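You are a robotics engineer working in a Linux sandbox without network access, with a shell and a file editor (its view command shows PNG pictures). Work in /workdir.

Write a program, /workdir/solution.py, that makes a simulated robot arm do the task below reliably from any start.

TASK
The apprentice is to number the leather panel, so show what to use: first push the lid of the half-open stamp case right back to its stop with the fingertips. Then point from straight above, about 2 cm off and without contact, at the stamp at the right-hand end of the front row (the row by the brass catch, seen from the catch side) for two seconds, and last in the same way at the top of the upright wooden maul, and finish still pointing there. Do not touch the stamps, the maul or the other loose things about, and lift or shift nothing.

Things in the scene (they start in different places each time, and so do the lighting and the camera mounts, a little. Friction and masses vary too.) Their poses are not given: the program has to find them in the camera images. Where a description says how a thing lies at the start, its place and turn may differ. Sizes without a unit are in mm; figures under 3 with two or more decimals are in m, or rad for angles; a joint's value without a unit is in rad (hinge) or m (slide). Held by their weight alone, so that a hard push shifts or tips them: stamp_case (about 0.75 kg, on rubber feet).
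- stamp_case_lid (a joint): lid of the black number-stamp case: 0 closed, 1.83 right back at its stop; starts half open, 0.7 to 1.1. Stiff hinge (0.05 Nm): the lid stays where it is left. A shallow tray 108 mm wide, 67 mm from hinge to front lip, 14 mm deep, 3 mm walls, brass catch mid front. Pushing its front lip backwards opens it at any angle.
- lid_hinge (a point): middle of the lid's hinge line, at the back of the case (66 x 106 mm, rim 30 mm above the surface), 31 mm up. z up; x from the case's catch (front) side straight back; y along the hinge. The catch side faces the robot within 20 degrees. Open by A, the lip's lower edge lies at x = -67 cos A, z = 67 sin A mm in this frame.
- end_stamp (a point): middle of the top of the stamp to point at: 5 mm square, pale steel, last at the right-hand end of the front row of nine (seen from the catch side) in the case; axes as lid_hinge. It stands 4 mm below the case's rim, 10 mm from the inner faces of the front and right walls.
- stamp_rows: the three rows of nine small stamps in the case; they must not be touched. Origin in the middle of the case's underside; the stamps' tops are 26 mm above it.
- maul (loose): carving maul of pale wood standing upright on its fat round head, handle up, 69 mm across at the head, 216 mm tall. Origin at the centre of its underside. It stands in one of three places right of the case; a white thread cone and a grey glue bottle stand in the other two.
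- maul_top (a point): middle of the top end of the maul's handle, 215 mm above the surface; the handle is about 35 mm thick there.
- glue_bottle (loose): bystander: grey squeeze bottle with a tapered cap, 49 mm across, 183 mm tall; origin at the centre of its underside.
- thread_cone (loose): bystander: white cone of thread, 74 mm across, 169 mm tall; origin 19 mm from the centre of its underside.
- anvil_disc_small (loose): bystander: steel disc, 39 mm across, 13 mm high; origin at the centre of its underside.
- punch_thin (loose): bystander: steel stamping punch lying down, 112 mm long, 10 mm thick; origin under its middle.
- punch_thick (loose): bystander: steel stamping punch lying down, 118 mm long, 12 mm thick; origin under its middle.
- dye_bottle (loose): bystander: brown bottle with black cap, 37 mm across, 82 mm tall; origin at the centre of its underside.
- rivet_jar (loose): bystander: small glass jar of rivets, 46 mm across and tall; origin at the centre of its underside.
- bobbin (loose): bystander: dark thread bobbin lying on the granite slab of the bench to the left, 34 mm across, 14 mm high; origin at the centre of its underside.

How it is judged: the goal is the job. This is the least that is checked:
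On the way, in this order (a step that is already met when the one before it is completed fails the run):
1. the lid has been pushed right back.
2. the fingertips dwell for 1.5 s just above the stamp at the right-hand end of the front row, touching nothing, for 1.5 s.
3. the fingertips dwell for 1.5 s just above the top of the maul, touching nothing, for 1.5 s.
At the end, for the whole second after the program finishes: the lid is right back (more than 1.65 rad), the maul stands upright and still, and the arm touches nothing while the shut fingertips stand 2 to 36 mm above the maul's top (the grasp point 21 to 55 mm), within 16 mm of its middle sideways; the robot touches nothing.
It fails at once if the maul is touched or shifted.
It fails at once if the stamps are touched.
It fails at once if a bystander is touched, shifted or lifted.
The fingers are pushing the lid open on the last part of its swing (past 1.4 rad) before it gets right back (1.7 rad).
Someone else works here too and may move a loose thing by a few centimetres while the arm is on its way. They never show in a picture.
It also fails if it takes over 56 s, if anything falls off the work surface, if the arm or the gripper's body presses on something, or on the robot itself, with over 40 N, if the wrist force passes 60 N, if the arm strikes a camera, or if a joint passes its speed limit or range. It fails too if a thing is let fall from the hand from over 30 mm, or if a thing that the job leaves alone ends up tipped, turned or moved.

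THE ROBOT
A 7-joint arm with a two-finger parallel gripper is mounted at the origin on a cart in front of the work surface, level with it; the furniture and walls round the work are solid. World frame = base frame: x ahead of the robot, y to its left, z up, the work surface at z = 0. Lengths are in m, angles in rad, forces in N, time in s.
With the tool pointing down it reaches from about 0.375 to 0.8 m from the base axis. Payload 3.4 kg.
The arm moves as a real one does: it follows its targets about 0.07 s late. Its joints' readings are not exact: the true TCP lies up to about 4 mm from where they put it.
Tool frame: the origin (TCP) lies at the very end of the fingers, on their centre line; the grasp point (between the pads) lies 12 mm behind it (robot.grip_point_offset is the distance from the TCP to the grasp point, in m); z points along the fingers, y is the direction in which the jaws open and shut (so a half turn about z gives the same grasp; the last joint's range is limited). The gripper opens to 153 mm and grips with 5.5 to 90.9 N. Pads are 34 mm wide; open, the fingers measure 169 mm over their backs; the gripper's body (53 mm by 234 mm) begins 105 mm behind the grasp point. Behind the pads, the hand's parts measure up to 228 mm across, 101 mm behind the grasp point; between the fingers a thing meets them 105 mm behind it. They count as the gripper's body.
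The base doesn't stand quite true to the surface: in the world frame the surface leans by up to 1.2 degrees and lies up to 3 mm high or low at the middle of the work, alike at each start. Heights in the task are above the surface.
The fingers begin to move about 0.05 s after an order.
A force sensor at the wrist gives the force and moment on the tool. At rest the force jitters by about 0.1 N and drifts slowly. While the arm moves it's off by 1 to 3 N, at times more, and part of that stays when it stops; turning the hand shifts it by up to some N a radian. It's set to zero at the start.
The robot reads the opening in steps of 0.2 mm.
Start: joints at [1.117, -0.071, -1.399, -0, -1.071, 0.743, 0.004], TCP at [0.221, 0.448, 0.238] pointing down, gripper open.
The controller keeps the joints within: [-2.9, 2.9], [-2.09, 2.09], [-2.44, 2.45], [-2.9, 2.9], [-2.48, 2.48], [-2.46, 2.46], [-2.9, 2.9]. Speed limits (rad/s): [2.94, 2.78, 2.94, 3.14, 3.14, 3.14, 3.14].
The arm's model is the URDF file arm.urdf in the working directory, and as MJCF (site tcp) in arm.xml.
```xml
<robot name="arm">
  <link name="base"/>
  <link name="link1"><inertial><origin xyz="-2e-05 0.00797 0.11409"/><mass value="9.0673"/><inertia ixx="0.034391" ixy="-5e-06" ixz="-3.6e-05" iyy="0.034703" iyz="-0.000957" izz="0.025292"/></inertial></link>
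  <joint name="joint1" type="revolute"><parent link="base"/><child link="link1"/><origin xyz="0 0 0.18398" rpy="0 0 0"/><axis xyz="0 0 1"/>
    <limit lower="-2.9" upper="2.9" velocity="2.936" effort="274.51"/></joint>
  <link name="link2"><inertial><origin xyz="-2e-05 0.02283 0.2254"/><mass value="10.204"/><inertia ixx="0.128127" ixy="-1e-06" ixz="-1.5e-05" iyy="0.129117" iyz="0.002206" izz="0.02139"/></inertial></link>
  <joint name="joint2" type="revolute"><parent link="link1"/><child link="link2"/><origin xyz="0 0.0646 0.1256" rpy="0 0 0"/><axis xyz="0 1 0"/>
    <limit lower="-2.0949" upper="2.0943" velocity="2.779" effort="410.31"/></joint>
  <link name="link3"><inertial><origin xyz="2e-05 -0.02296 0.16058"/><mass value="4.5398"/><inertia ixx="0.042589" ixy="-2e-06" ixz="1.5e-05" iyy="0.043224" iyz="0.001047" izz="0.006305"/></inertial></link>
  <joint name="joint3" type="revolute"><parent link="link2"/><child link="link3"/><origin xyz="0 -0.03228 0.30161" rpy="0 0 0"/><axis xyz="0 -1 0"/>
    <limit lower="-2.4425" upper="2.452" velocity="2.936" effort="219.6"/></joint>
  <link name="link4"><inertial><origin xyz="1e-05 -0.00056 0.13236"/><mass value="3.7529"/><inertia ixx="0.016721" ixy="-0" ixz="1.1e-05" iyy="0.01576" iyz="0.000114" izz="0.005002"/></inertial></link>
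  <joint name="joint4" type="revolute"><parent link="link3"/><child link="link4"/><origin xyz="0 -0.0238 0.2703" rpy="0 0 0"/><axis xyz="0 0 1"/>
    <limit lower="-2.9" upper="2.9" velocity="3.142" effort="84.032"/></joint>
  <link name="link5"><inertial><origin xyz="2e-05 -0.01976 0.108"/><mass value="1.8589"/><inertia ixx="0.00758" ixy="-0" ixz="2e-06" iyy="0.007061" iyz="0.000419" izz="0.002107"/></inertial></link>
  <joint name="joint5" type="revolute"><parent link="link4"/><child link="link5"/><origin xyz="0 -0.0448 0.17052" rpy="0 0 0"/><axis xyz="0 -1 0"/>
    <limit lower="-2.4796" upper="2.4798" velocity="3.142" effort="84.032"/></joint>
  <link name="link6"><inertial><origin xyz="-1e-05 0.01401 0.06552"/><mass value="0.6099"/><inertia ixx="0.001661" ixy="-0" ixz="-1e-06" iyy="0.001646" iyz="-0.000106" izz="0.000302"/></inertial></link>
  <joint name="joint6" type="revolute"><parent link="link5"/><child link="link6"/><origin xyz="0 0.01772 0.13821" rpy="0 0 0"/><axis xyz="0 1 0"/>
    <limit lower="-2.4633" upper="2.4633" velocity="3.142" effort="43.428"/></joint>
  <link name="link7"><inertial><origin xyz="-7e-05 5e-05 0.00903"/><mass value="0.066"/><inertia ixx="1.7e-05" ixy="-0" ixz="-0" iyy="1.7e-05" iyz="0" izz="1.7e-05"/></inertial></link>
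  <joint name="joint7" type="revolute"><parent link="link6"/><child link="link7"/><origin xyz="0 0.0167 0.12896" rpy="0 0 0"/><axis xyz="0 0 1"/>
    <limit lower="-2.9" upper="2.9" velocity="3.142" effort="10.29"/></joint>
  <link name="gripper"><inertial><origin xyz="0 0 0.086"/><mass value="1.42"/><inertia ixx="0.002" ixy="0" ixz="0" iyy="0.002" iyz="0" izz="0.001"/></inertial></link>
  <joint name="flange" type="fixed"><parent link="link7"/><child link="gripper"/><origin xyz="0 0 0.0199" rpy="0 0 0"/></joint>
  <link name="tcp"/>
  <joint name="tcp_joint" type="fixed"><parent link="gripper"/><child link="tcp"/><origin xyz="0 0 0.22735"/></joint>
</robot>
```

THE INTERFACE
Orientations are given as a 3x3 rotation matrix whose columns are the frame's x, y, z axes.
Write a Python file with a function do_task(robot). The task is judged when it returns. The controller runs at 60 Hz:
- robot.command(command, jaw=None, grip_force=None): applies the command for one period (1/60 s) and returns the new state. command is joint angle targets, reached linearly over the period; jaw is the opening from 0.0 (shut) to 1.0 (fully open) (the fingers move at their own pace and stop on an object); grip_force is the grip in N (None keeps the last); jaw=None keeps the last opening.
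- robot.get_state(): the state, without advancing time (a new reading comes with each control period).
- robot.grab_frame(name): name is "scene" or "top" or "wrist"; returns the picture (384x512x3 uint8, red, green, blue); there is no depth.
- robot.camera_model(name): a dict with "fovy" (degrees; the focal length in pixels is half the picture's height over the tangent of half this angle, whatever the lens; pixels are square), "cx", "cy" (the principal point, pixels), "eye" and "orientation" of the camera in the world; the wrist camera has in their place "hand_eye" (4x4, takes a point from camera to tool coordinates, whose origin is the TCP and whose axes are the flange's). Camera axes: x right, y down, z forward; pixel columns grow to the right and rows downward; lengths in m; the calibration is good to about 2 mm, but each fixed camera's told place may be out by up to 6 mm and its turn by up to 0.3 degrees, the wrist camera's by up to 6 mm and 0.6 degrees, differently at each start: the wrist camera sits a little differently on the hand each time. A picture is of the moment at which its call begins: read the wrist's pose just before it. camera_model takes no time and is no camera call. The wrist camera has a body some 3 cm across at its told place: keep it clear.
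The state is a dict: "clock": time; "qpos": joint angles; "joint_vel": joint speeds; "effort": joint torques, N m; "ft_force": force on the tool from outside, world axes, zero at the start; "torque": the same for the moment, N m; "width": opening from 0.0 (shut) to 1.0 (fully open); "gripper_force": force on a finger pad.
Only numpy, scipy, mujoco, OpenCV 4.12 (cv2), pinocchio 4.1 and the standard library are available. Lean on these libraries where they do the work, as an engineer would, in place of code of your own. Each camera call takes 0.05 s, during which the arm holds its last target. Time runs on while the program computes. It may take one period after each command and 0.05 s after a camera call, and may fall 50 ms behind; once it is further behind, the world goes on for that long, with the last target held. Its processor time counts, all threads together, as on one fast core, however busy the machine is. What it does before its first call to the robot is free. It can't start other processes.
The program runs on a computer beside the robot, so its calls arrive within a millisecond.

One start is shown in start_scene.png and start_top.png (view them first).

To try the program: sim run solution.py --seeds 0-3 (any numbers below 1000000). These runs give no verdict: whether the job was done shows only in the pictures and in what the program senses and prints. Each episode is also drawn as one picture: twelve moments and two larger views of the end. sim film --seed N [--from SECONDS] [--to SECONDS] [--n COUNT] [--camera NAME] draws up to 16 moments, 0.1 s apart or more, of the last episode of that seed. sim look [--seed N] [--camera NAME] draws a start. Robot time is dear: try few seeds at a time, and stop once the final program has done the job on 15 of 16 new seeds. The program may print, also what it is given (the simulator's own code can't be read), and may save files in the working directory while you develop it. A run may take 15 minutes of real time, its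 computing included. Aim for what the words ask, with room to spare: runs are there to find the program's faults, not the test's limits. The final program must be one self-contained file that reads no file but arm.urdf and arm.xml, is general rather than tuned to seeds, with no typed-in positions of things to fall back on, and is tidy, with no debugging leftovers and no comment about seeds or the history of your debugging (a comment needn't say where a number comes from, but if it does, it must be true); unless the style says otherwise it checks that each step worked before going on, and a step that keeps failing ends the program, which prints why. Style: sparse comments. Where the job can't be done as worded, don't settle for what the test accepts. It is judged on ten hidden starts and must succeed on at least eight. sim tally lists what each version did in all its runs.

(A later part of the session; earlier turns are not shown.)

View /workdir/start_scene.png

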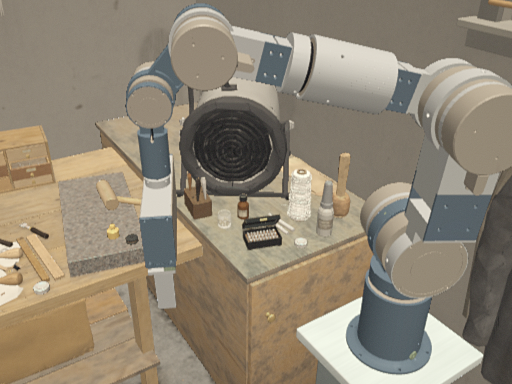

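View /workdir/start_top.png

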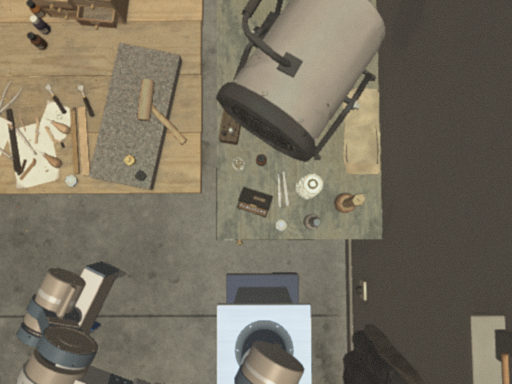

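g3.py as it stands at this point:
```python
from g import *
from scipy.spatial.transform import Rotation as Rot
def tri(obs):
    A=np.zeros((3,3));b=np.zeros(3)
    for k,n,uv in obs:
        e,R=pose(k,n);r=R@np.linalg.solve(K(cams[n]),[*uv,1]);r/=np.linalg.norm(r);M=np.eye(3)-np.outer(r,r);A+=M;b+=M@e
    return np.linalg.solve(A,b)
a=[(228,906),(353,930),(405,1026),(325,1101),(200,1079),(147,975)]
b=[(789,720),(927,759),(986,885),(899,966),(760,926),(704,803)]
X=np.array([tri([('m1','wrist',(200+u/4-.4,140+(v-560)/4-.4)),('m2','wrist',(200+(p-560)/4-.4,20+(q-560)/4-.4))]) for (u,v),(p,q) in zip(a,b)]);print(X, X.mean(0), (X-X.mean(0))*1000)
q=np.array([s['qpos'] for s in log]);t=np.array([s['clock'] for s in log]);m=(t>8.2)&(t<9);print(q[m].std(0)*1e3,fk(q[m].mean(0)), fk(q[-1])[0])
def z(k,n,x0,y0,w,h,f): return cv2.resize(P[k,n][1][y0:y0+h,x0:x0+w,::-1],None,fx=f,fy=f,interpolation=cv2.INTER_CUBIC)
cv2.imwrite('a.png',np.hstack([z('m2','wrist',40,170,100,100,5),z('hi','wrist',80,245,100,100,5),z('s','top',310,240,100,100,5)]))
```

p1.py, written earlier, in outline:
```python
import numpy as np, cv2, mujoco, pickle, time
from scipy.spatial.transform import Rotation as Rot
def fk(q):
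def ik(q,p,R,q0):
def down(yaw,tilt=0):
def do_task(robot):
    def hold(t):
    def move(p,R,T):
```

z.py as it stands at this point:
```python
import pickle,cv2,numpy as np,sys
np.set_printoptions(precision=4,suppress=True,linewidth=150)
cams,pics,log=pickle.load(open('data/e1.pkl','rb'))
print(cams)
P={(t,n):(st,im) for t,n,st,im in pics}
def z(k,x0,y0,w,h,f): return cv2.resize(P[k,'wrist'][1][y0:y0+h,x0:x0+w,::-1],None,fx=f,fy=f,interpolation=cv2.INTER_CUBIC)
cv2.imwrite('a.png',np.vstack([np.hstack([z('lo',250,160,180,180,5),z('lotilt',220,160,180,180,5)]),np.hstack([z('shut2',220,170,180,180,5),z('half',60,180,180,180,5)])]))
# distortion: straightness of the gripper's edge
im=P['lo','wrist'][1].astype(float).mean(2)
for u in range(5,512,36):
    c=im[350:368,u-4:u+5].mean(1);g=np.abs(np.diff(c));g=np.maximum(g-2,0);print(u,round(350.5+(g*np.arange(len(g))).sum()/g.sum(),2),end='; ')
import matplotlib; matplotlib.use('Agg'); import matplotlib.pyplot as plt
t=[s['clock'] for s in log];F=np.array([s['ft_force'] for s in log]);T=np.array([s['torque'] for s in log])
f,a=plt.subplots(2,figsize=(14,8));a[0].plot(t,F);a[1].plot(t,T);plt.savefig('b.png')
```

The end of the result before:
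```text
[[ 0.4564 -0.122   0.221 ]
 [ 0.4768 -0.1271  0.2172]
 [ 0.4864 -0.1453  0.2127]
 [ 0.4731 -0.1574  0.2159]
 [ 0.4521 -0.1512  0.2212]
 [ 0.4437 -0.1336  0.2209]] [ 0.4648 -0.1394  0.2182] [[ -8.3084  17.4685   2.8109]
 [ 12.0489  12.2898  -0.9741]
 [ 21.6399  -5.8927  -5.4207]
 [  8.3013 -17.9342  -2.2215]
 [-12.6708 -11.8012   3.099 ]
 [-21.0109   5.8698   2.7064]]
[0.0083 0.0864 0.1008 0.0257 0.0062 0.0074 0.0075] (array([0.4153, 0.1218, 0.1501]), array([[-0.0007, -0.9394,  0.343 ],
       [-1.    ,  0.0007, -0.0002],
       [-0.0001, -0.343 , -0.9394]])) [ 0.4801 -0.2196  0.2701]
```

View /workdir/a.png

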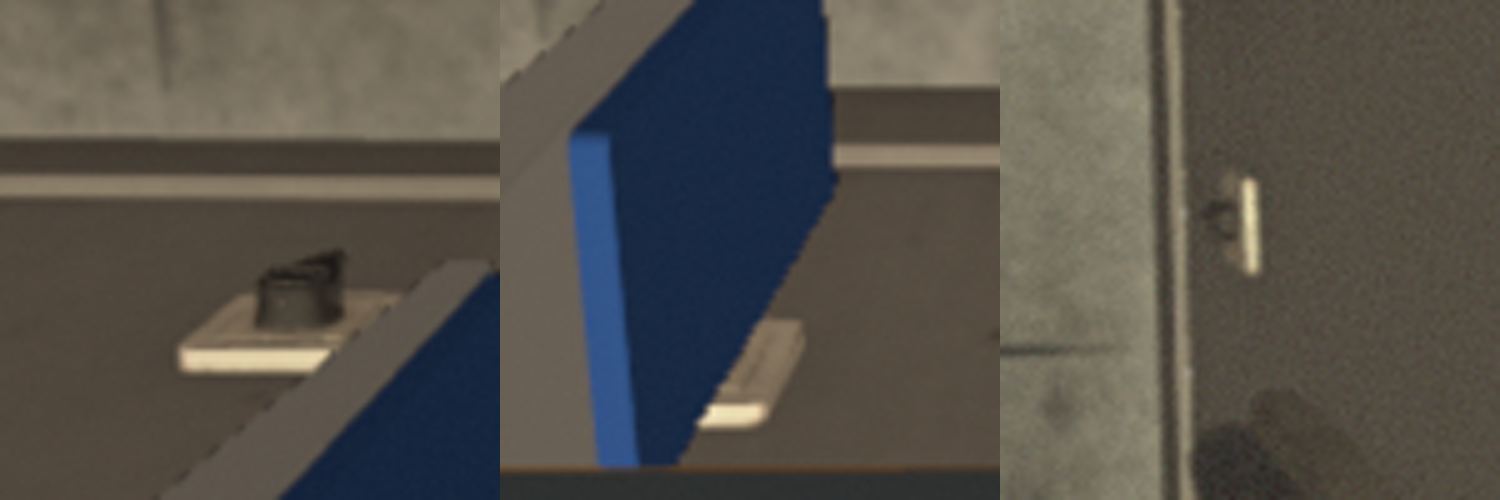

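```bash
cd /workdir; cat >> g3.py <<'E'
print('wall',tri([('m2','wrist',(40+182/5-.4,170+372/5-.4)),('s','top',(310+258/5-.4,240+274/5-.4))]),tri([('hi','wrist',(80+262/5-.4,245+427/5-.4)),('s','top',(310+256/5-.4,240+178/5-.4))]))
E
python3 g3.py | tail -1
cat > solution.py <<'E'
"""Push the stamp case's lid back, then point at the end stamp and at the top of the maul."""
from dataclasses import dataclass
from itertools import combinations, product

import cv2
import mujoco
import numpy as np
from scipy.ndimage import maximum_filter
from scipy.optimize import least_squares
from scipy.spatial.transform import Rotation

cv2.setNumThreads(1)

RATE = 60
UP = np.array([0.0, 0.0, 1.0])


def box(xs, ys, zs):
    return np.array(list(product(xs, ys, zs)), float)


def turn(axis, angle):
    return cv2.Rodrigues(np.eye(3)["xyz".index(axis)] * float(angle))[0]


# The case, in the hinge's frame.
HINGE_HEIGHT = 0.031
LID_LENGTH = 0.067
LID_STOP = 1.83
CASE_BODY = box((-0.066, 0), (-0.053, 0.053), (-0.029, -0.001))
CASE_LID = box((-LID_LENGTH, 0), (-0.054, 0.054), (0, 0.014))
STAMPS = box((-0.053, -0.036, -0.019), np.linspace(-0.04, 0.04, 9), (-0.005,))
END_STAMP = STAMPS[0]

# The corners of the maul's top face, about its middle.
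MAUL_HEIGHT = 0.215
MAUL_FACE = 1e-3 * np.array([[-8.3, 17.5, 0], [12.0, 12.3, 0], [21.6, -5.9, 0],
                             [8.3, -17.9, 0], [-12.7, -11.8, 0], [-21.0, 5.9, 0]])

# The hand, in the tool frame.
JAW_SPAN = 0.153
PAD = box((-0.017, 0.017), (0.0, 0.003), (-0.062, -0.003))
SHUT_FINGERS = np.vstack([box((-0.018, 0.018), (-0.008, 0.008), (0,)),
                          box((-0.018, 0.018), (-0.014, 0.014), (-0.1,))])
CARRIAGES = box((-0.018, 0.018), (-0.05, 0.05), (-0.117, -0.093))
HAND_BODY = box((-0.0265, 0.0265), (-0.117, 0.117), (-0.2, -0.113))

# The fixed furniture: the work surface, the drum at its back and the wall on its right.
SURFACE_X, SURFACE_Y = (0.37, 0.66), (-0.40, 0.17)
DRUM_FACE, DRUM_AXIS, DRUM_RADIUS = np.array([0.702, 0.016, 0.215]), np.array([0.814, -0.581, 0]), 0.17
WALL_Y = -0.44


class StepFailed(Exception):
    pass


# ---------------------------------------------------------------- pictures

def intrinsics(model):
    focal = 192 / np.tan(np.radians(model["fovy"]) / 2)
    return np.array([[focal, 0, model["cx"]], [0, focal, model["cy"]], [0, 0, 1]])


def sample(image, pixels):
    pixels = pixels.astype(np.float32)
    return cv2.remap(image, pixels[..., 0], pixels[..., 1], cv2.INTER_LINEAR, borderMode=cv2.BORDER_REPLICATE)


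@dataclass
class View:
    """A picture, the camera that took it, and which of its pixels the hand does not hide."""
    image: np.ndarray
    matrix: np.ndarray
    eye: np.ndarray
    axes: np.ndarray
    clear: np.ndarray = None

    def project(self, points):
        rays = (points - self.eye) @ self.axes @ self.matrix.T
        return rays[..., :2] / rays[..., 2:]

    def sees(self, pixels):
        u, v = np.moveaxis(np.rint(pixels).astype(int), -1, 0)
        return self.clear[np.clip(v, 0, 383), np.clip(u, 0, 511)] > 0

    def plan(self, xs, ys, z, step):
        """The picture resampled on a level plane (rows along x): points, colours and pixels."""
        points = np.stack(np.meshgrid(np.arange(*xs, step), np.arange(*ys, step), [z], indexing="ij"), -1)[:, :, 0]
        pixels = self.project(points)
        return points, sample(self.image, pixels), pixels

    def plan_around(self, centre, half, step):
        x, y, z = centre
        return self.plan((x - half, x + half), (y - half, y + half), z, step)


def clear_of(view, solids):
    mask = np.zeros((384, 512), np.uint8)
    mask[1:-1, 1:-1] = 1
    for solid in solids:
        cv2.fillConvexPoly(mask, cv2.convexHull(np.rint(view.project(solid)).astype(np.int32)), 0)
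    return cv2.erode(mask, np.ones((9, 9), np.uint8))


def trace_outlines(view, outside, solids, reach):
    """Search across the outlines of convex solids, listed front to back, for a rise in `outside`.

    Returns each found point's weights on the corners, its pixel and its normal, and the number searched for.
    """
    corners = view.project(np.vstack(solids))
    unit = np.eye(len(corners))
    covered = np.zeros((384, 512), np.uint8)
    weights, normals, first = [], [], 0
    for solid in solids:
        own = corners[first:first + len(solid)]
        hull = first + cv2.convexHull(own.astype(np.float32), returnPoints=False).ravel()
        for i, j in zip(hull, np.roll(hull, -1)):
            along = corners[j] - corners[i]
            length = np.linalg.norm(along)
            share = np.arange(2, length - 2, 2)[:, None] / max(length, 1)
            mix = (1 - share) * unit[i] + share * unit[j]
            u, v = np.clip(np.rint(mix @ corners).astype(int), 0, (511, 383)).T
            weights.append(mix[covered[v, u] == 0])
            normals.append(np.tile([along[1], -along[0]], (len(weights[-1]), 1)) / max(length, 1))
        cv2.fillConvexPoly(covered, np.rint(corners[hull]).astype(np.int32), 1)
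        first += len(solid)
    weights, normals = np.vstack(weights), np.vstack(normals)
    pixels = view.project(weights @ np.vstack(solids))
    seen = view.sees(pixels)
    weights, normals, pixels = weights[seen], normals[seen], pixels[seen]
    if not len(pixels):
        return weights, pixels, normals, 0
    offsets = np.arange(-reach - 1.5, reach + 1.6, 0.5)
    lines = pixels[:, None] + offsets[:, None] * normals[:, None]
    profile = sample(outside, lines)
    rise = (profile[:, 3:] - profile[:, :-3]) * view.sees(lines)[:, 1:-2]
    offsets = (offsets[3:] + offsets[:-3]) / 2
    best = (rise * (1 - 0.3 * np.abs(offsets) / reach)).argmax(1)
    near = np.maximum(rise - rise.max(1, keepdims=True) / 3, 0) * (np.abs(offsets - offsets[best, None]) <= 1.5)
    shift = near @ offsets / (near.sum(1) + 1e-9)
    found = rise.max(1) > 0.12
    return weights[found], (pixels + shift[:, None] * normals)[found], normals[found], len(pixels)


def fit_outlines(view, outside, solids_at, start, prior, spread, reaches, extra=lambda state: []):
    """Fit the state of a model to the picture's edges; also returns the share of its outline that agrees."""
    state = np.array(start, float)
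    for reach in reaches:
        weights, pixels, normals, searched = trace_outlines(view, outside, solids_at(state), reach)
        if len(pixels) < 12:
            return state, 0.0

        def misses(state):
            return ((view.project(weights @ np.vstack(solids_at(state))) - pixels) * normals).sum(1)

        def residuals(state):
            miss = misses(state)
            scale = reach / 4
            robust = np.sign(miss) * scale * np.sqrt(np.log1p((miss / scale) ** 2))
            return np.concatenate([robust, (state - prior) / spread, extra(state)])

        state = least_squares(residuals, state, x_scale=spread, max_nfev=12, ftol=1e-4).x
    return state, (np.abs(misses(state)) < 1).sum() / searched


# ---------------------------------------------------------------- the wrist camera's true mount

def fit_mount(image, model, width):
    """Camera position and axes in the tool frame, corrected by where the open blue pads appear."""
    eye, axes = model["hand_eye"][:3, 3], model["hand_eye"][:3, :3]
    view = View(image, intrinsics(model), eye, axes)
    view.clear = clear_of(view, [HAND_BODY[HAND_BODY[:, 2] > -0.15] - (0.006, 0, 0)])
    view.clear[315:] = 0
    red, _, blue = cv2.split(image)
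    outside = 1 - np.clip((blue - red) / 40, 0, 1)
    pad = PAD + (0, width * JAW_SPAN / 2, 0)

    def pads_at(state):
        return [(side - eye - state[:3]) @ cv2.Rodrigues(state[3:])[0] + eye for side in (pad, pad * (1, -1, 1))]

    zero = np.zeros(6)
    state, agree = fit_outlines(view, outside, pads_at, zero, zero, np.repeat([0.003, 0.004], 3), (24, 12, 5, 2))
    if agree < 0.6:
        raise StepFailed("the wrist camera does not see the finger pads where they should be")
    return eye + state[:3], cv2.Rodrigues(state[3:])[0] @ axes


# ---------------------------------------------------------------- rough places, from the top camera

def spot_case(view):
    points, colours, _ = view.plan(SURFACE_X, SURFACE_Y, 0.04, 0.002)
    grey = colours.mean(2)
    dark = (grey < 0.6 * np.median(grey)).astype(np.float32)
    score = 1.5 * cv2.boxFilter(dark, -1, (49, 25)) - 2 * cv2.boxFilter(dark, -1, (81, 61))
    if score.max() < 0.2:
        raise StepFailed("the top camera shows no black case")
    return points.reshape(-1, 3)[score.argmax()]


def spot_maul(view, case_spot):
    points, colours, _ = view.plan(SURFACE_X, (SURFACE_Y[0], case_spot[1] - 0.09), 0.04, 0.002)
    redness = np.log((colours[..., 0] + 10) / (colours[..., 1] + 10))
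    disc = cv2.getStructuringElement(cv2.MORPH_ELLIPSE, (33, 33)).astype(np.float32)
    score = cv2.filter2D(redness - np.median(redness), -1, disc / disc.sum())
    if score.max() < 0.08:
        raise StepFailed("the top camera shows no wooden maul")
    return np.append(points.reshape(-1, 3)[score.argmax(), :2], MAUL_HEIGHT)


# ---------------------------------------------------------------- the case, from the wrist camera

class Case:
    """State: hinge x, y, z, yaw, two small leans, lid angle."""

    def __init__(self, state):
        self.state = np.array(state, float)
        self.hinge, self.yaw, self.angle = self.state[:3], self.state[3], self.state[6]
        self.axes = cv2.Rodrigues(np.append(self.state[4:6], 0))[0] @ turn("z", self.yaw)

    def to_world(self, points):
        return self.hinge + points @ self.axes.T

    def solids(self):
        return [self.to_world(CASE_LID @ turn("y", self.angle).T), self.to_world(CASE_BODY)]

    def opened_to(self, angle):
        return Case(np.append(self.state[:6], angle))


def stamp_spots(view, centre):
    """Middles of the small pale squares at the stamps' height."""
    points, colours, pixels = view.plan_around(centre, 0.11, 0.0005)
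    pale = cv2.morphologyEx(colours[..., 2], cv2.MORPH_CLOSE, np.ones((5, 5), np.uint8))
    pale /= np.median(pale)
    score = cv2.GaussianBlur(pale, (0, 0), 3) - cv2.GaussianBlur(pale, (0, 0), 8)
    peaks = (score == maximum_filter(score, 11)) & (score > 0.15) & view.sees(pixels)
    return points[peaks]


def fit_case(view, guess, spots):
    """Refine a guess by the outline and the stamps; returns the case and how well it agrees."""
    red = view.image[..., 0]
    surround = np.percentile(view.plan_around(guess.hinge, 0.1, 0.004)[1][..., 0], 60)
    outside = np.minimum(red / surround, 0.85)
    gaps = np.linalg.norm(guess.to_world(STAMPS)[:, None, :2] - spots[:, :2], axis=2)
    which, spot = np.nonzero(gaps < 0.003)
    if len(which) < 3:
        return guess, 0.0
    pixels = view.project(spots[spot])

    def stamp_misses(state):
        miss = (view.project(Case(state).to_world(STAMPS[which])) - pixels).ravel()
        return 2 * np.sign(miss) * np.sqrt(np.log1p(miss ** 2))

    prior = np.r_[guess.state[:4], 0, 0, guess.angle]
    spread = np.array([0.01, 0.01, 0.004, 0.1, 0.01, 0.01, 0.2])
    state, agree = fit_outlines(view, outside, lambda s: Case(s).solids(), guess.state, prior, spread,
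                                (8, 4, 2), stamp_misses)
    return Case(state), agree


def likeliest_angle(view, case):
    """The lid angle whose outline is best filled with black."""
    red = view.image[..., 0]
    surround = np.percentile(view.plan_around(case.hinge, 0.1, 0.004)[1][..., 0], 60)
    black = np.where(view.clear > 0, np.where(red < 0.6 * surround, 1.0, -1.0), 0.0)
    angles = np.arange(0.5, 1.95, 0.03)
    scores = []
    for angle in angles:
        mask = np.zeros(red.shape, np.uint8)
        lid = view.project(case.opened_to(angle).solids()[0])
        cv2.fillConvexPoly(mask, cv2.convexHull(np.rint(lid).astype(np.int32)), 1)
        scores.append(black[mask > 0].sum())
    return angles[np.argmax(scores)]


def find_case(view, near):
    """Look for rows of nine stamps, and try each as the case's front row."""
    height = HINGE_HEIGHT + END_STAMP[2]
    spots = stamp_spots(view, np.append(near[:2], height))
    rows = []
    for right, left in combinations(spots[np.argsort(spots[:, 1])], 2):
        along = left - right
        if 0.075 < np.hypot(*along[:2]) < 0.086 and abs(along[0]) < 0.8 * along[1]:
            gaps = np.linalg.norm(np.linspace(right, left, 9)[:, None] - spots, axis=2).min(1)
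            if (gaps < 0.002).sum() >= 8:
                rows.append(((right + left) / 2, np.arctan2(-along[0], along[1])))
    for middle, yaw in sorted(rows, key=lambda row: row[0][0])[:5]:
        guess = Case(np.r_[middle - turn("z", yaw) @ STAMPS[4], yaw, 0, 0, 0])
        case, agree = fit_case(view, guess.opened_to(likeliest_angle(view, guess)), spots)
        if agree > 0.6:
            return case
    return None


def follow_case(view, expected):
    """The case, if it is still about where it was."""
    case, agree = fit_case(view, expected, stamp_spots(view, expected.to_world(STAMPS[13])))
    return case if agree > 0.55 else None


# ---------------------------------------------------------------- the maul, from the wrist camera

def maul_face(state):
    return [state[:3] + MAUL_FACE @ turn("z", state[3]).T]


def fit_maul(view, guess, height_spread):
    """State: x, y, z of the middle of the top face, and its turn."""
    bright = view.image[..., 1]
    face = np.median(view.plan_around(guess[:3], 0.012, 0.002)[1][..., 1])
    spread = np.array([0.02, 0.02, height_spread, 0.3])
    return fit_outlines(view, -1.5 * bright / max(face, 60), maul_face, guess, guess, spread, (5, 3, 2))


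def find_maul(view, near):
    """Match the six-sided top face at every turn."""
    points, colours, pixels = view.plan_around(near, 0.085, 0.001)
    bright = np.log(colours[..., 1] + 10)
    seen = view.sees(pixels)
    slopes = np.dstack(np.gradient(cv2.GaussianBlur(bright, (0, 0), 1)))
    slopes *= (seen / (np.linalg.norm(slopes, axis=2) + 0.03))[..., None]
    guesses = []
    for angle in np.radians(np.arange(0, 360, 10)):
        mask = np.zeros((53, 53), np.uint8)
        corners = 26 + 1000 * maul_face(np.array([0, 0, 0, angle]))[0][:, 1::-1]
        cv2.fillConvexPoly(mask, np.rint(16 * corners).astype(np.int32), 1, shift=4)
        wanted = np.gradient(cv2.GaussianBlur(mask.astype(np.float32), (0, 0), 1))
        score = sum(cv2.filter2D(slopes[..., k], -1, wanted[k], borderType=cv2.BORDER_CONSTANT) for k in (0, 1))
        guesses.append((score.max(), np.append(points.reshape(-1, 3)[score.argmax()], angle)))
    guesses.sort(key=lambda guess: -guess[0])
    state, agree = max((fit_maul(view, guess, 0.005) for _, guess in guesses[:4]), key=lambda fit: fit[1])
    return state if agree > 0.6 else None
E
cat > t1.py <<'E'
import pickle,time,numpy as np,cv2
import solution as S
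from p1 import fk
np.set_printoptions(precision=4,suppress=True,linewidth=150)
cams,pics,log=pickle.load(open('data/e1.pkl','rb'))
P={(t,n):(st,im.astype(np.float32)) for t,n,st,im in pics}
c=cams['top'];v=S.View(P['s','top'][1],S.intrinsics(c),c['eye'],c['orientation']);cs=S.spot_case(v);ms=S.spot_maul(v,cs);print(cs,ms)
fo=S.fit_outlines
def spy(*a,**k):
    r=fo(*a,**k);print('   agree',round(r[1],2),r[0]);return r
S.fit_outlines=spy
for k in['s','hi','lo','half']:
    eye_,axes_=S.fit_mount(P[k,'wrist'][1],cams['wrist'],P[k,'wrist'][0]['width'])
    if k=='s':eye,axes=eye_,axes_
Kk=S.intrinsics(cams['wrist'])
def view(k):
    st,im=P[k,'wrist'];p,R=fk(st['qpos']);v=S.View(im,Kk,eye,axes)
    cl=S.clear_of(v,[S.SHUT_FINGERS,S.CARRIAGES] if st['width']<.1 else []);cl[335:]=0
    return S.View(im,Kk,p+R@eye,R@axes,cl)
def draw(v,solids,pts=None,f=4,half=90):
    c=np.clip(v.project(np.vstack(solids)).mean(0).astype(int),half,(512-half,384-half))-half
    im=(v.image*(0.7+0.3*v.clear[...,None])).astype(np.uint8)[c[1]:c[1]+2*half,c[0]:c[0]+2*half,::-1];im=cv2.resize(im,None,fx=f,fy=f,interpolation=cv2.INTER_CUBIC)
    for s in solids: cv2.polylines(im,[cv2.convexHull(np.rint((v.project(s)-c+.5)*f-.5).astype(np.int32))],True,(0,255,0))
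    if pts is not None:
        for p in np.rint((v.project(pts)-c+.5)*f-.5).astype(int): cv2.circle(im,tuple(p),2,(0,0,255),-1)
    return im
if __name__=='__main__':
  ims=[]
  for k in['hi','hi2','lo','lotilt','shut','shut2']:
    v=view(k);t=time.process_time();r=S.find_case(v,cs) if 'shut' not in k else S.follow_case(v,r);print(k,time.process_time()-t)
    ims.append(draw(v,r.solids(),r.to_world(S.STAMPS),3))
  for k in['m1','m2']:
    v=view(k);t=time.process_time();r=S.find_maul(v,ms);print(k,r,time.process_time()-t);ims.append(draw(v,S.maul_face(r),None,3))
  v=view('s');v=S.View(v.image,Kk,eye,axes,v.clear);pad=S.PAD+(0,.0765,0)
  ims.append(draw(v,[pad],None,3))
  cv2.imwrite('a.png',np.vstack([np.hstack(ims[i:i+3]) for i in(0,3,6)]))
E
python3 t1.py
```

View /workdir/a.png

```text
wall [ 0.0878 -0.4299 -0.3468] [ 0.1683 -0.4212 -0.3294]
Traceback (most recent call last):
  File "/workdir/t1.py", line 7, in <module>
    c=cams['top'];v=S.View(P['s','top'][1],S.intrinsics(c),c['eye'],c['orientation']);cs=S.spot_case(v);ms=S.spot_maul(v,cs);print(cs,ms)
                                                                                                           ~~~~~~~~~~~^^^^^^
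  File "/workdir/solution.py", line 207, in spot_maul
    raise StepFailed("the top camera shows no wooden maul")
solution.StepFailed: the top camera shows no wooden maul
```

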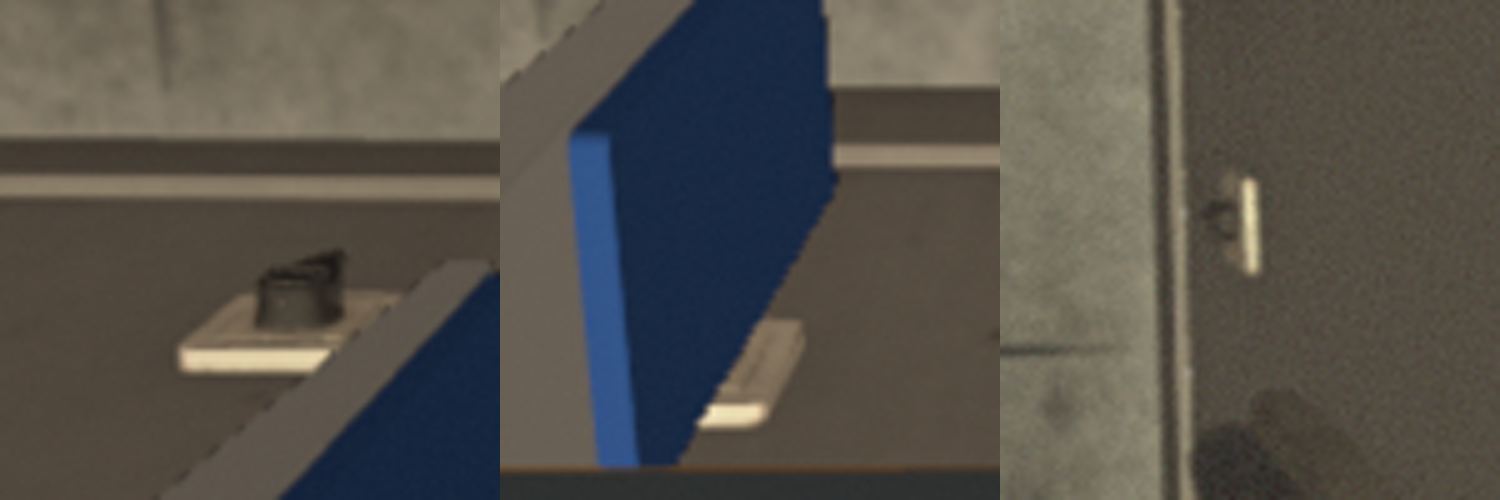

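```bash
cd /workdir; cat > t2.py <<'E'
import pickle,numpy as np,cv2,solution as S,glob
cams,pics,log=pickle.load(open('data/e1.pkl','rb'));c=cams['top']
rows=[]
for f in ['start_top.png']+[f'pics/look_{2*i+1}.png' for i in range(8)]:
    v=S.View(cv2.imread(f)[...,::-1].astype(np.float32),S.intrinsics(c),c['eye'],c['orientation'])
    pts,col,_=v.plan(S.SURFACE_X,S.SURFACE_Y,.04,.002);g=col.mean(2);dark=(g<.6*np.median(g))
    red=np.log((col[...,0]+10)/(col[...,1]+10));red-=np.median(red)
    im=np.hstack([col[...,::-1],np.dstack([dark*255]*3),np.dstack([np.clip(128+red*400,0,255)]*3)]).astype(np.uint8)
    try:
        a=S.spot_case(v);cv2.circle(im,(int((a[1]+.4)/.002),int((a[0]-.37)/.002)),3,(0,0,255),-1)
        a=S.spot_maul(v,a);cv2.circle(im,(int((a[1]+.4)/.002),int((a[0]-.37)/.002)),3,(255,0,0),-1)
    except S.StepFailed as e: print(f,e)
    rows.append(im)
rows.append(rows[0]*0)
cv2.imwrite('a.png',np.hstack([np.vstack(rows[:5]),np.vstack(rows[5:])]))
E
python3 t2.py
```

View /workdir/a.png

```text
pics/look_1.png the top camera shows no wooden maul
pics/look_3.png the top camera shows no wooden maul
pics/look_5.png the top camera shows no wooden maul
pics/look_13.png the top camera shows no wooden maul
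```

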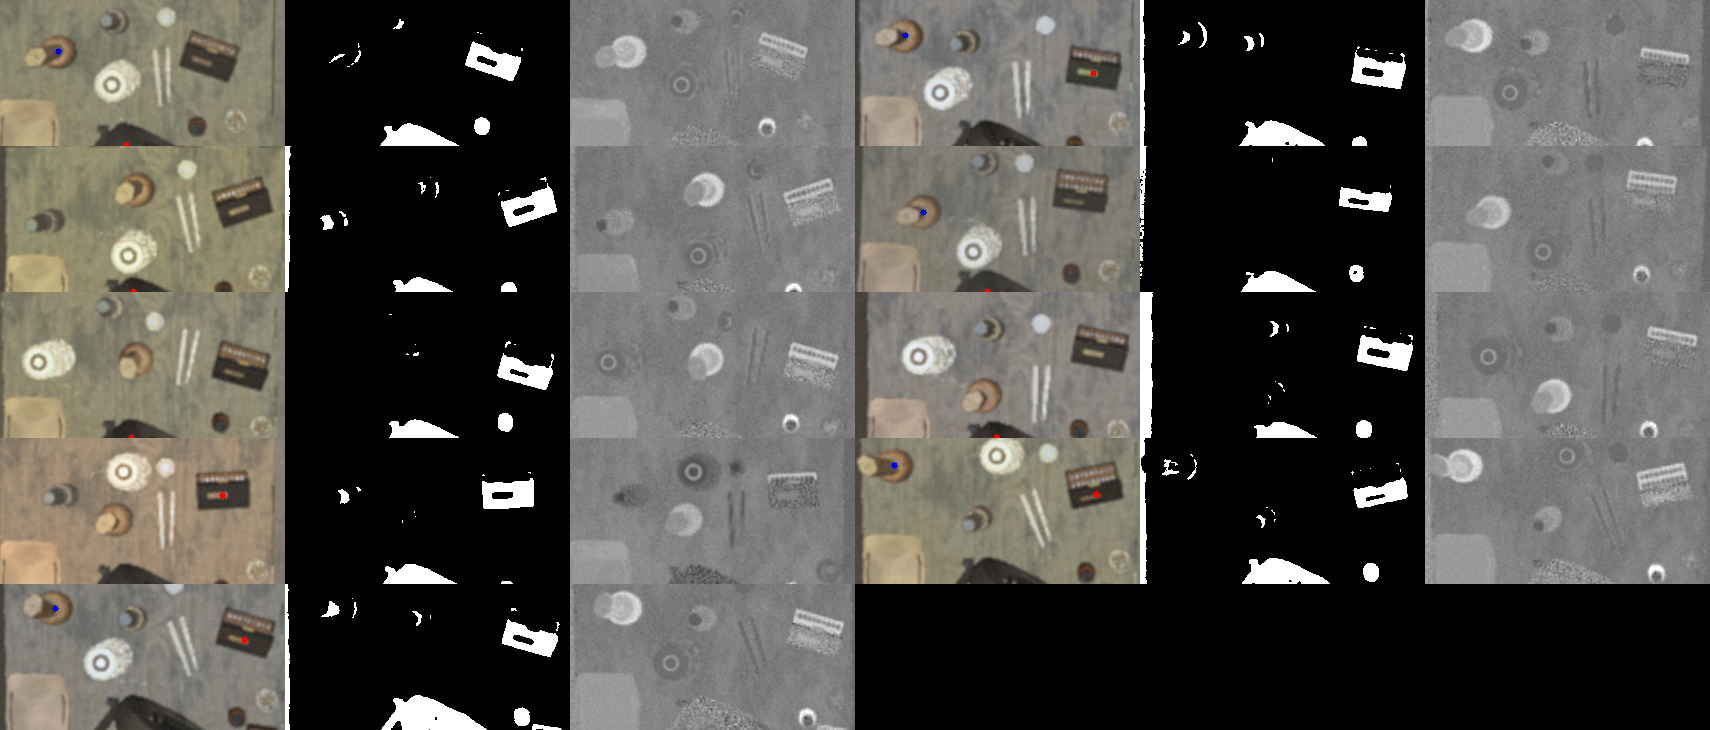

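```bash
cd /workdir; python3 - <<'E'
s=open('solution.py').read()
a=s.index('def spot_case');b=s.index('# ---------------------------------------------------------------- the case, from')
s=s[:a]+'''def spot_case(view):
    """The black patch on the work surface that is most nearly as long as the lid."""
    step = 0.002
    points, colours, _ = view.plan(SURFACE_X, SURFACE_Y, 0.04, step)
    grey = colours.mean(2)
    dark = cv2.morphologyEx((grey < 0.65 * np.median(grey)).astype(np.uint8), cv2.MORPH_OPEN, np.ones((3, 3)))
    patches = []
    for contour in cv2.findContours(dark, cv2.RETR_EXTERNAL, cv2.CHAIN_APPROX_SIMPLE)[0]:
        (column, row), sides, _ = cv2.minAreaRect(contour)
        length, breadth = max(sides) * step, min(sides) * step
        joins_drum = contour[..., 1].max() == len(dark) - 1
        if 0.08 < length < 0.14 and breadth > 0.02 and not joins_drum:
            patches.append((abs(length - 0.108), points[int(row), int(column)]))
    if not patches:
        raise StepFailed("the top camera shows no black case")
    return min(patches, key=lambda patch: patch[0])[1]


def spot_maul(view, case_spot):
    """Round patches right of the case that are redder than their surroundings, likeliest first."""
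    points, colours, _ = view.plan(SURFACE_X, (SURFACE_Y[0], case_spot[1] - 0.08), 0.04, 0.002)
    redness = np.log((colours[..., 0] + 10) / (colours[..., 1] + 10))
    redness = np.maximum(redness - np.median(redness), 0)
    score = cv2.GaussianBlur(redness, (0, 0), 8) - cv2.GaussianBlur(redness, (0, 0), 20)
    peaks = (score == maximum_filter(score, 41)) & (score > 0.015) & (points[..., 0] < SURFACE_X[1] - 0.03)
    if not peaks.any():
        raise StepFailed("the top camera shows no wooden maul")
    return [np.append(point[:2], MAUL_HEIGHT) for point in points[peaks][np.argsort(-score[peaks])][:2]]


'''+s[b:]
s=s.replace('WALL_Y = -0.44','WALL_Y = -0.425')
open('solution.py','w').write(s)
E
sed -i 's/a=S.spot_maul(v,a);/l=S.spot_maul(v,a);print(a.round(3),np.round(l,3).tolist());a=l[0];/' t2.py; python3 t2.py; cp a.png b.png; sed -i 's/ms=S.spot_maul(v,cs)/ms=S.spot_maul(v,cs)[0]/' t1.py; python3 t1.py
```

View /workdir/a.png

```text
[0.492 0.014 0.04 ] [[0.47, -0.278, 0.215], [0.592, -0.318, 0.215]]
[0.49  0.086 0.04 ] [[0.452, -0.116, 0.215], [0.61, -0.29, 0.215]]
[0.528 0.078 0.04 ] [[0.496, -0.124, 0.215], [0.604, -0.302, 0.215]]
[0.48  0.046 0.04 ] [[0.53, -0.158, 0.215], [0.596, -0.314, 0.215]]
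[0.478 0.088 0.04 ] [[0.422, -0.284, 0.215], [0.574, -0.296, 0.215]]
[0.512 0.076 0.04 ] [[0.442, -0.29, 0.215], [0.452, -0.17, 0.215]]
[0.476 0.05  0.04 ] [[0.498, -0.254, 0.215], [0.598, -0.298, 0.215]]
[0.49  0.088 0.04 ] [[0.572, -0.132, 0.215], [0.608, -0.284, 0.215]]
[0.478 0.08  0.04 ] [[0.424, -0.312, 0.215], [0.526, -0.148, 0.215]]
[0.49  0.086 0.04 ] [ 0.452 -0.116  0.215]
   agree 0.99 [-0.0027 -0.0044  0.0014  0.0023 -0.0022  0.0011]
   agree 0.98 [-0.0027 -0.0043  0.0018  0.0016 -0.0022  0.0002]
   agree 0.99 [-0.0026 -0.0042  0.0015  0.0015 -0.0022 -0.0009]
   agree 1.0 [-0.0029 -0.0041  0.0018  0.003  -0.002   0.0002]
   agree 0.89 [0.516  0.0876 0.0301 0.3042 0.0011 0.03   0.8028]
hi 0.09233976300000002
   agree 0.77 [0.5141 0.0857 0.0303 0.3038 0.0117 0.0025 0.836 ]
hi2 0.11426177599999998
   agree 0.43 [ 0.5068  0.1062  0.0358  0.3011 -0.0085  0.0003  0.8448]
   agree 0.71 [0.5141 0.0855 0.0328 0.303  0.0161 0.0036 0.8376]
lo 0.15416860600000004
   agree 0.64 [ 0.5145  0.0865  0.0335  0.2945 -0.0106  0.0298  0.7995]
lotilt 0.12460281200000001
   agree 0.85 [ 0.5129  0.0866  0.0354  0.2911 -0.01    0.0171  0.8603]
shut 0.13179691300000007
   agree 0.98 [ 0.5129  0.0861  0.035   0.2998  0.017  -0.0024  0.8597]
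shut2 0.10550317600000025
   agree 0.95 [ 0.4688 -0.1381  0.2119  0.0498]
   agree 0.99 [ 0.4689 -0.1378  0.213   3.1901]
   agree 1.0 [ 0.4689 -0.1378  0.213   3.191 ]
   agree 0.96 [ 0.4688 -0.1381  0.2119  0.0515]
m1 [ 0.4689 -0.1378  0.213   3.191 ] 0.2919685780000001
   agree 0.98 [ 0.4701 -0.1359  0.212   3.1348]
   agree 0.97 [ 0.4698 -0.1358  0.2122 -0.0125]
   agree 0.96 [ 0.4698 -0.1358  0.2122 -0.0121]
   agree 0.98 [ 0.4701 -0.1359  0.2119  3.1352]
m2 [ 0.4701 -0.1359  0.212   3.1348] 0.2316285330000003
```

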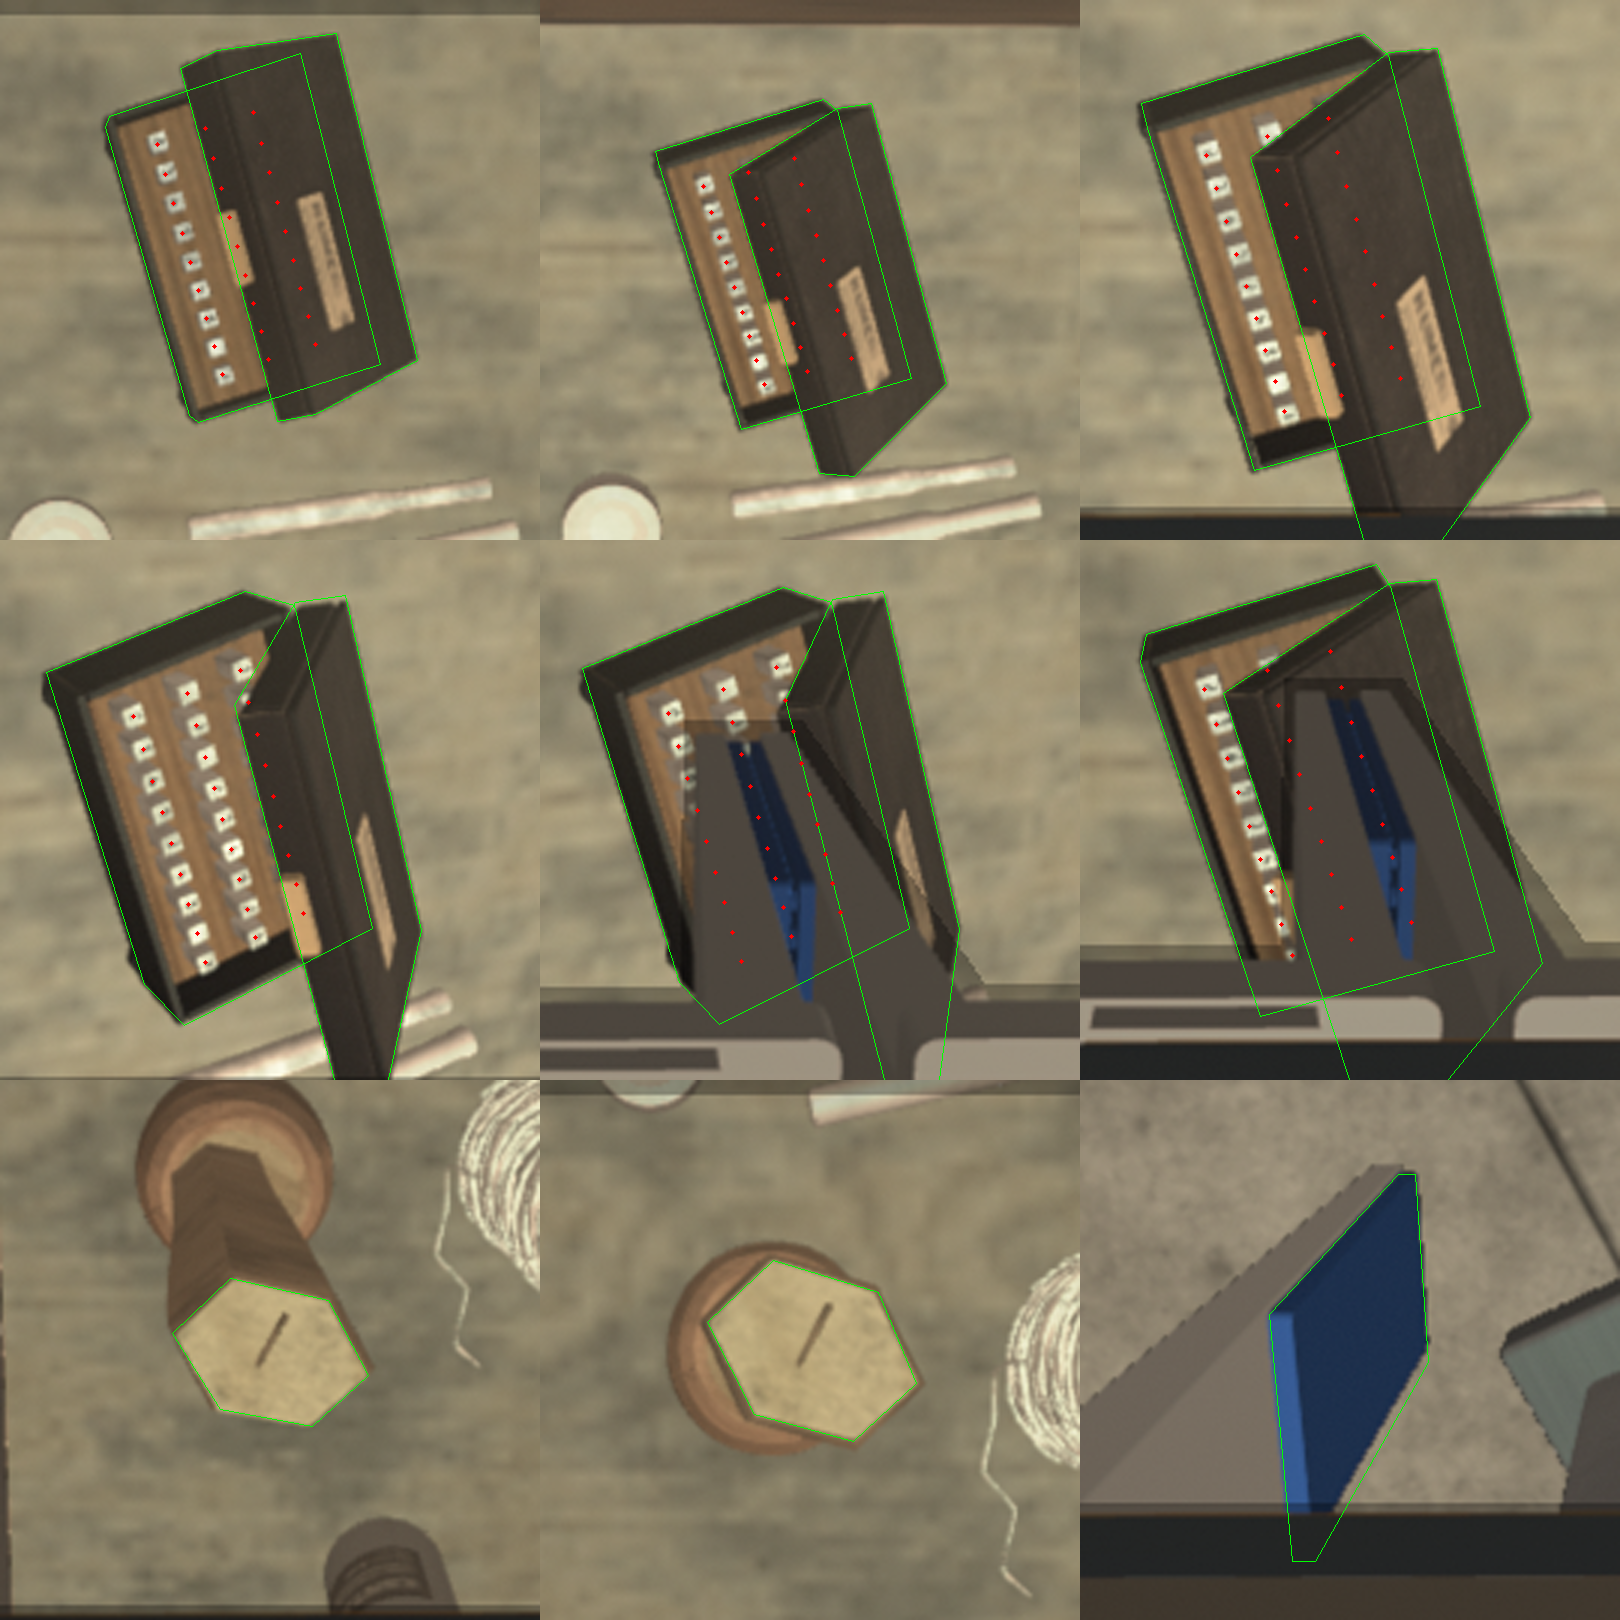

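```bash
cd /workdir; cat > ba.py <<'E'
from t1 import *
from scipy.optimize import least_squares
S.fit_outlines=fo
names='bx0 bx1 by bz0 bz1 lx0 lx1 ly lz0 lz1 sx0 srow sp pw0 pw1 pa0 pa1 pb0 pb1 pz0 pz1'.split()
g0=np.array([-66,0,53,-27,-1,-67,0,54,0,14,-53,17,10,17,17,0,0,3,3,-3,-62.]);sd=np.array([.5,.5,.5,3,.3,.5,1,.5,.5,.5,1,1,.1,1,3,1,2,1,2,2,5])
def geo(g):
    g=g*1e-3
    pad=np.array([[sx*g[13+k],g[(15,17)[j]+k],g[19+k]] for sx in(-1,1) for j in(0,1) for k in(1,0)])
    return S.box(g[0:2],(-g[2],g[2]),g[3:5]),S.box(g[5:7],(-g[7],g[7]),g[8:10]),S.box(g[10]+g[11]*np.arange(3),g[12]*np.arange(-4,5),(-.005,)),pad
H=cams['wrist']['hand_eye']
def cam(x): return H[:3,3]+x[:3],cv2.Rodrigues(x[3:6])[0]@H[:3,:3]
x=np.r_[-.0027,-.0044,.0014,.0023,-.0022,.0011,.514,.086,.032,.303,0,0,.83,g0,np.zeros(3*5)]
ks=['hi','hi2','lo','lotilt','shut2']
TP={k:fk(P[k,'wrist'][0]['qpos']) for k in ks}
def V(k,x,cl=None):
    e,a=cam(x);p,R=TP[k];i=34+3*ks.index(k);return S.View(P[k,'wrist'][1],Kk,p+R@e+x[i:i+3],R@a,cl)
def pads(x,k):
    p=geo(x[13:34])[3]+(0,P[k,'wrist'][0]['width']*.0765,0);return [p,p*(1,-1,1)]
for reach in(5,3,2,2):
    S.CASE_BODY,S.CASE_LID,S.STAMPS,S.PAD=geo(x[13:34]);c=S.Case(x[6:13]);obs=[];po=[]
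    for k in ks:
        v=V(k,x,view(k).clear);red=v.image[...,0];o=np.minimum(red/np.percentile(v.plan_around(c.hinge,.1,.004)[1][...,0],60),.85)
        sp=S.stamp_spots(v,c.to_world(S.STAMPS[13]));w,j=np.nonzero(np.linalg.norm(c.to_world(S.STAMPS)[:,None,:2]-sp[:,:2],axis=2)<.002)
        obs.append((k,*S.trace_outlines(v,o,c.solids(),reach)[:3],w,v.project(sp[j])))
    for k in['s','lo','half']:
        im=P[k,'wrist'][1];cl=np.ones((384,512),np.uint8);cl[330:]=0;cl[:,-3:]=0
        po.append((k,*S.trace_outlines(S.View(im,Kk,*cam(x),cl),1-np.clip((im[...,2]-im[...,0])/40,0,1),pads(x,k),reach+2)[:3]))
    def res(x):
        S.CASE_BODY,S.CASE_LID,S.STAMPS,S.PAD=geo(x[13:34]);c=S.Case(x[6:13]);r=[]
        for k,W,px,n,w,sp in obs:
            v=V(k,x);r+=[((v.project(W@np.vstack(c.solids()))-px)*n).sum(1),2*(v.project(c.to_world(S.STAMPS[w]))-sp).ravel()]
        for k,W,px,n in po: r.append(((S.View(None,Kk,*cam(x)).project(W@np.vstack(pads(x,k)))-px)*n).sum(1))
        r=np.concatenate(r);r=np.sign(r)*.5*np.sqrt(np.log1p((r/.5)**2))
        return np.r_[r,x[:3]/.004,x[3:6]/.005,x[10:12]/.015,(x[13:34]-g0)/sd,x[34:]/.0004]
    r=least_squares(res,x,x_scale='jac');x=r.x;print(r.cost)
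print(x[:13],x[34:]*1000);print({n:round(float(v),2) for n,v in zip(names,x[13:34])})
c=S.Case(x[6:13]);ims=[draw(V(k,x,view(k).clear),c.solids(),c.to_world(S.STAMPS),3) for k in ks[:4]]
for k,i in(('s',0),('half',1)): ims.append(draw(S.View(P[k,'wrist'][1],Kk,*cam(x),cl),[pads(x,k)[i]],None,3))
cv2.imwrite('a.png',np.vstack([np.hstack(ims[i:i+3]) for i in(0,3)]))
E
python3 ba.py
```

View /workdir/a.png

```text
[0.49  0.086 0.04 ] [ 0.452 -0.116  0.215]
   agree 0.99 [-0.0027 -0.0044  0.0014  0.0023 -0.0022  0.0011]
   agree 0.98 [-0.0027 -0.0043  0.0018  0.0016 -0.0022  0.0002]
   agree 0.99 [-0.0026 -0.0042  0.0015  0.0015 -0.0022 -0.0009]
   agree 1.0 [-0.0029 -0.0041  0.0018  0.003  -0.002   0.0002]
90.29483754890045
76.94460591282188
68.97928894116619
68.96635050741708
[-0.0011 -0.005   0.0021 -0.0003 -0.0004  0.0021  0.513   0.0845  0.0347  0.3029  0.0105  0.0071  0.8301] [-1.1835 -0.3483 -0.1745  0.665   0.0387  0.1682  0.1647  0.2772 -0.1016  0.0878  0.0861  0.1363  0.2663 -0.0535 -0.0283]
{'bx0': -66.5, 'bx1': -0.55, 'by': 52.6, 'bz0': -29.9, 'bz1': -1.28, 'lx0': -66.42, 'lx1': -0.56, 'ly': 53.2, 'lz0': 0.42, 'lz1': 14.19, 'sx0': -51.84, 'srow': 17.27, 'sp': 10.11, 'pw0': 15.29, 'pw1': 15.32, 'pa0': 0.02, 'pa1': -0.2, 'pb0': 2.6, 'pb1': 2.79, 'pz0': -2.44, 'pz1': -62.64}
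```

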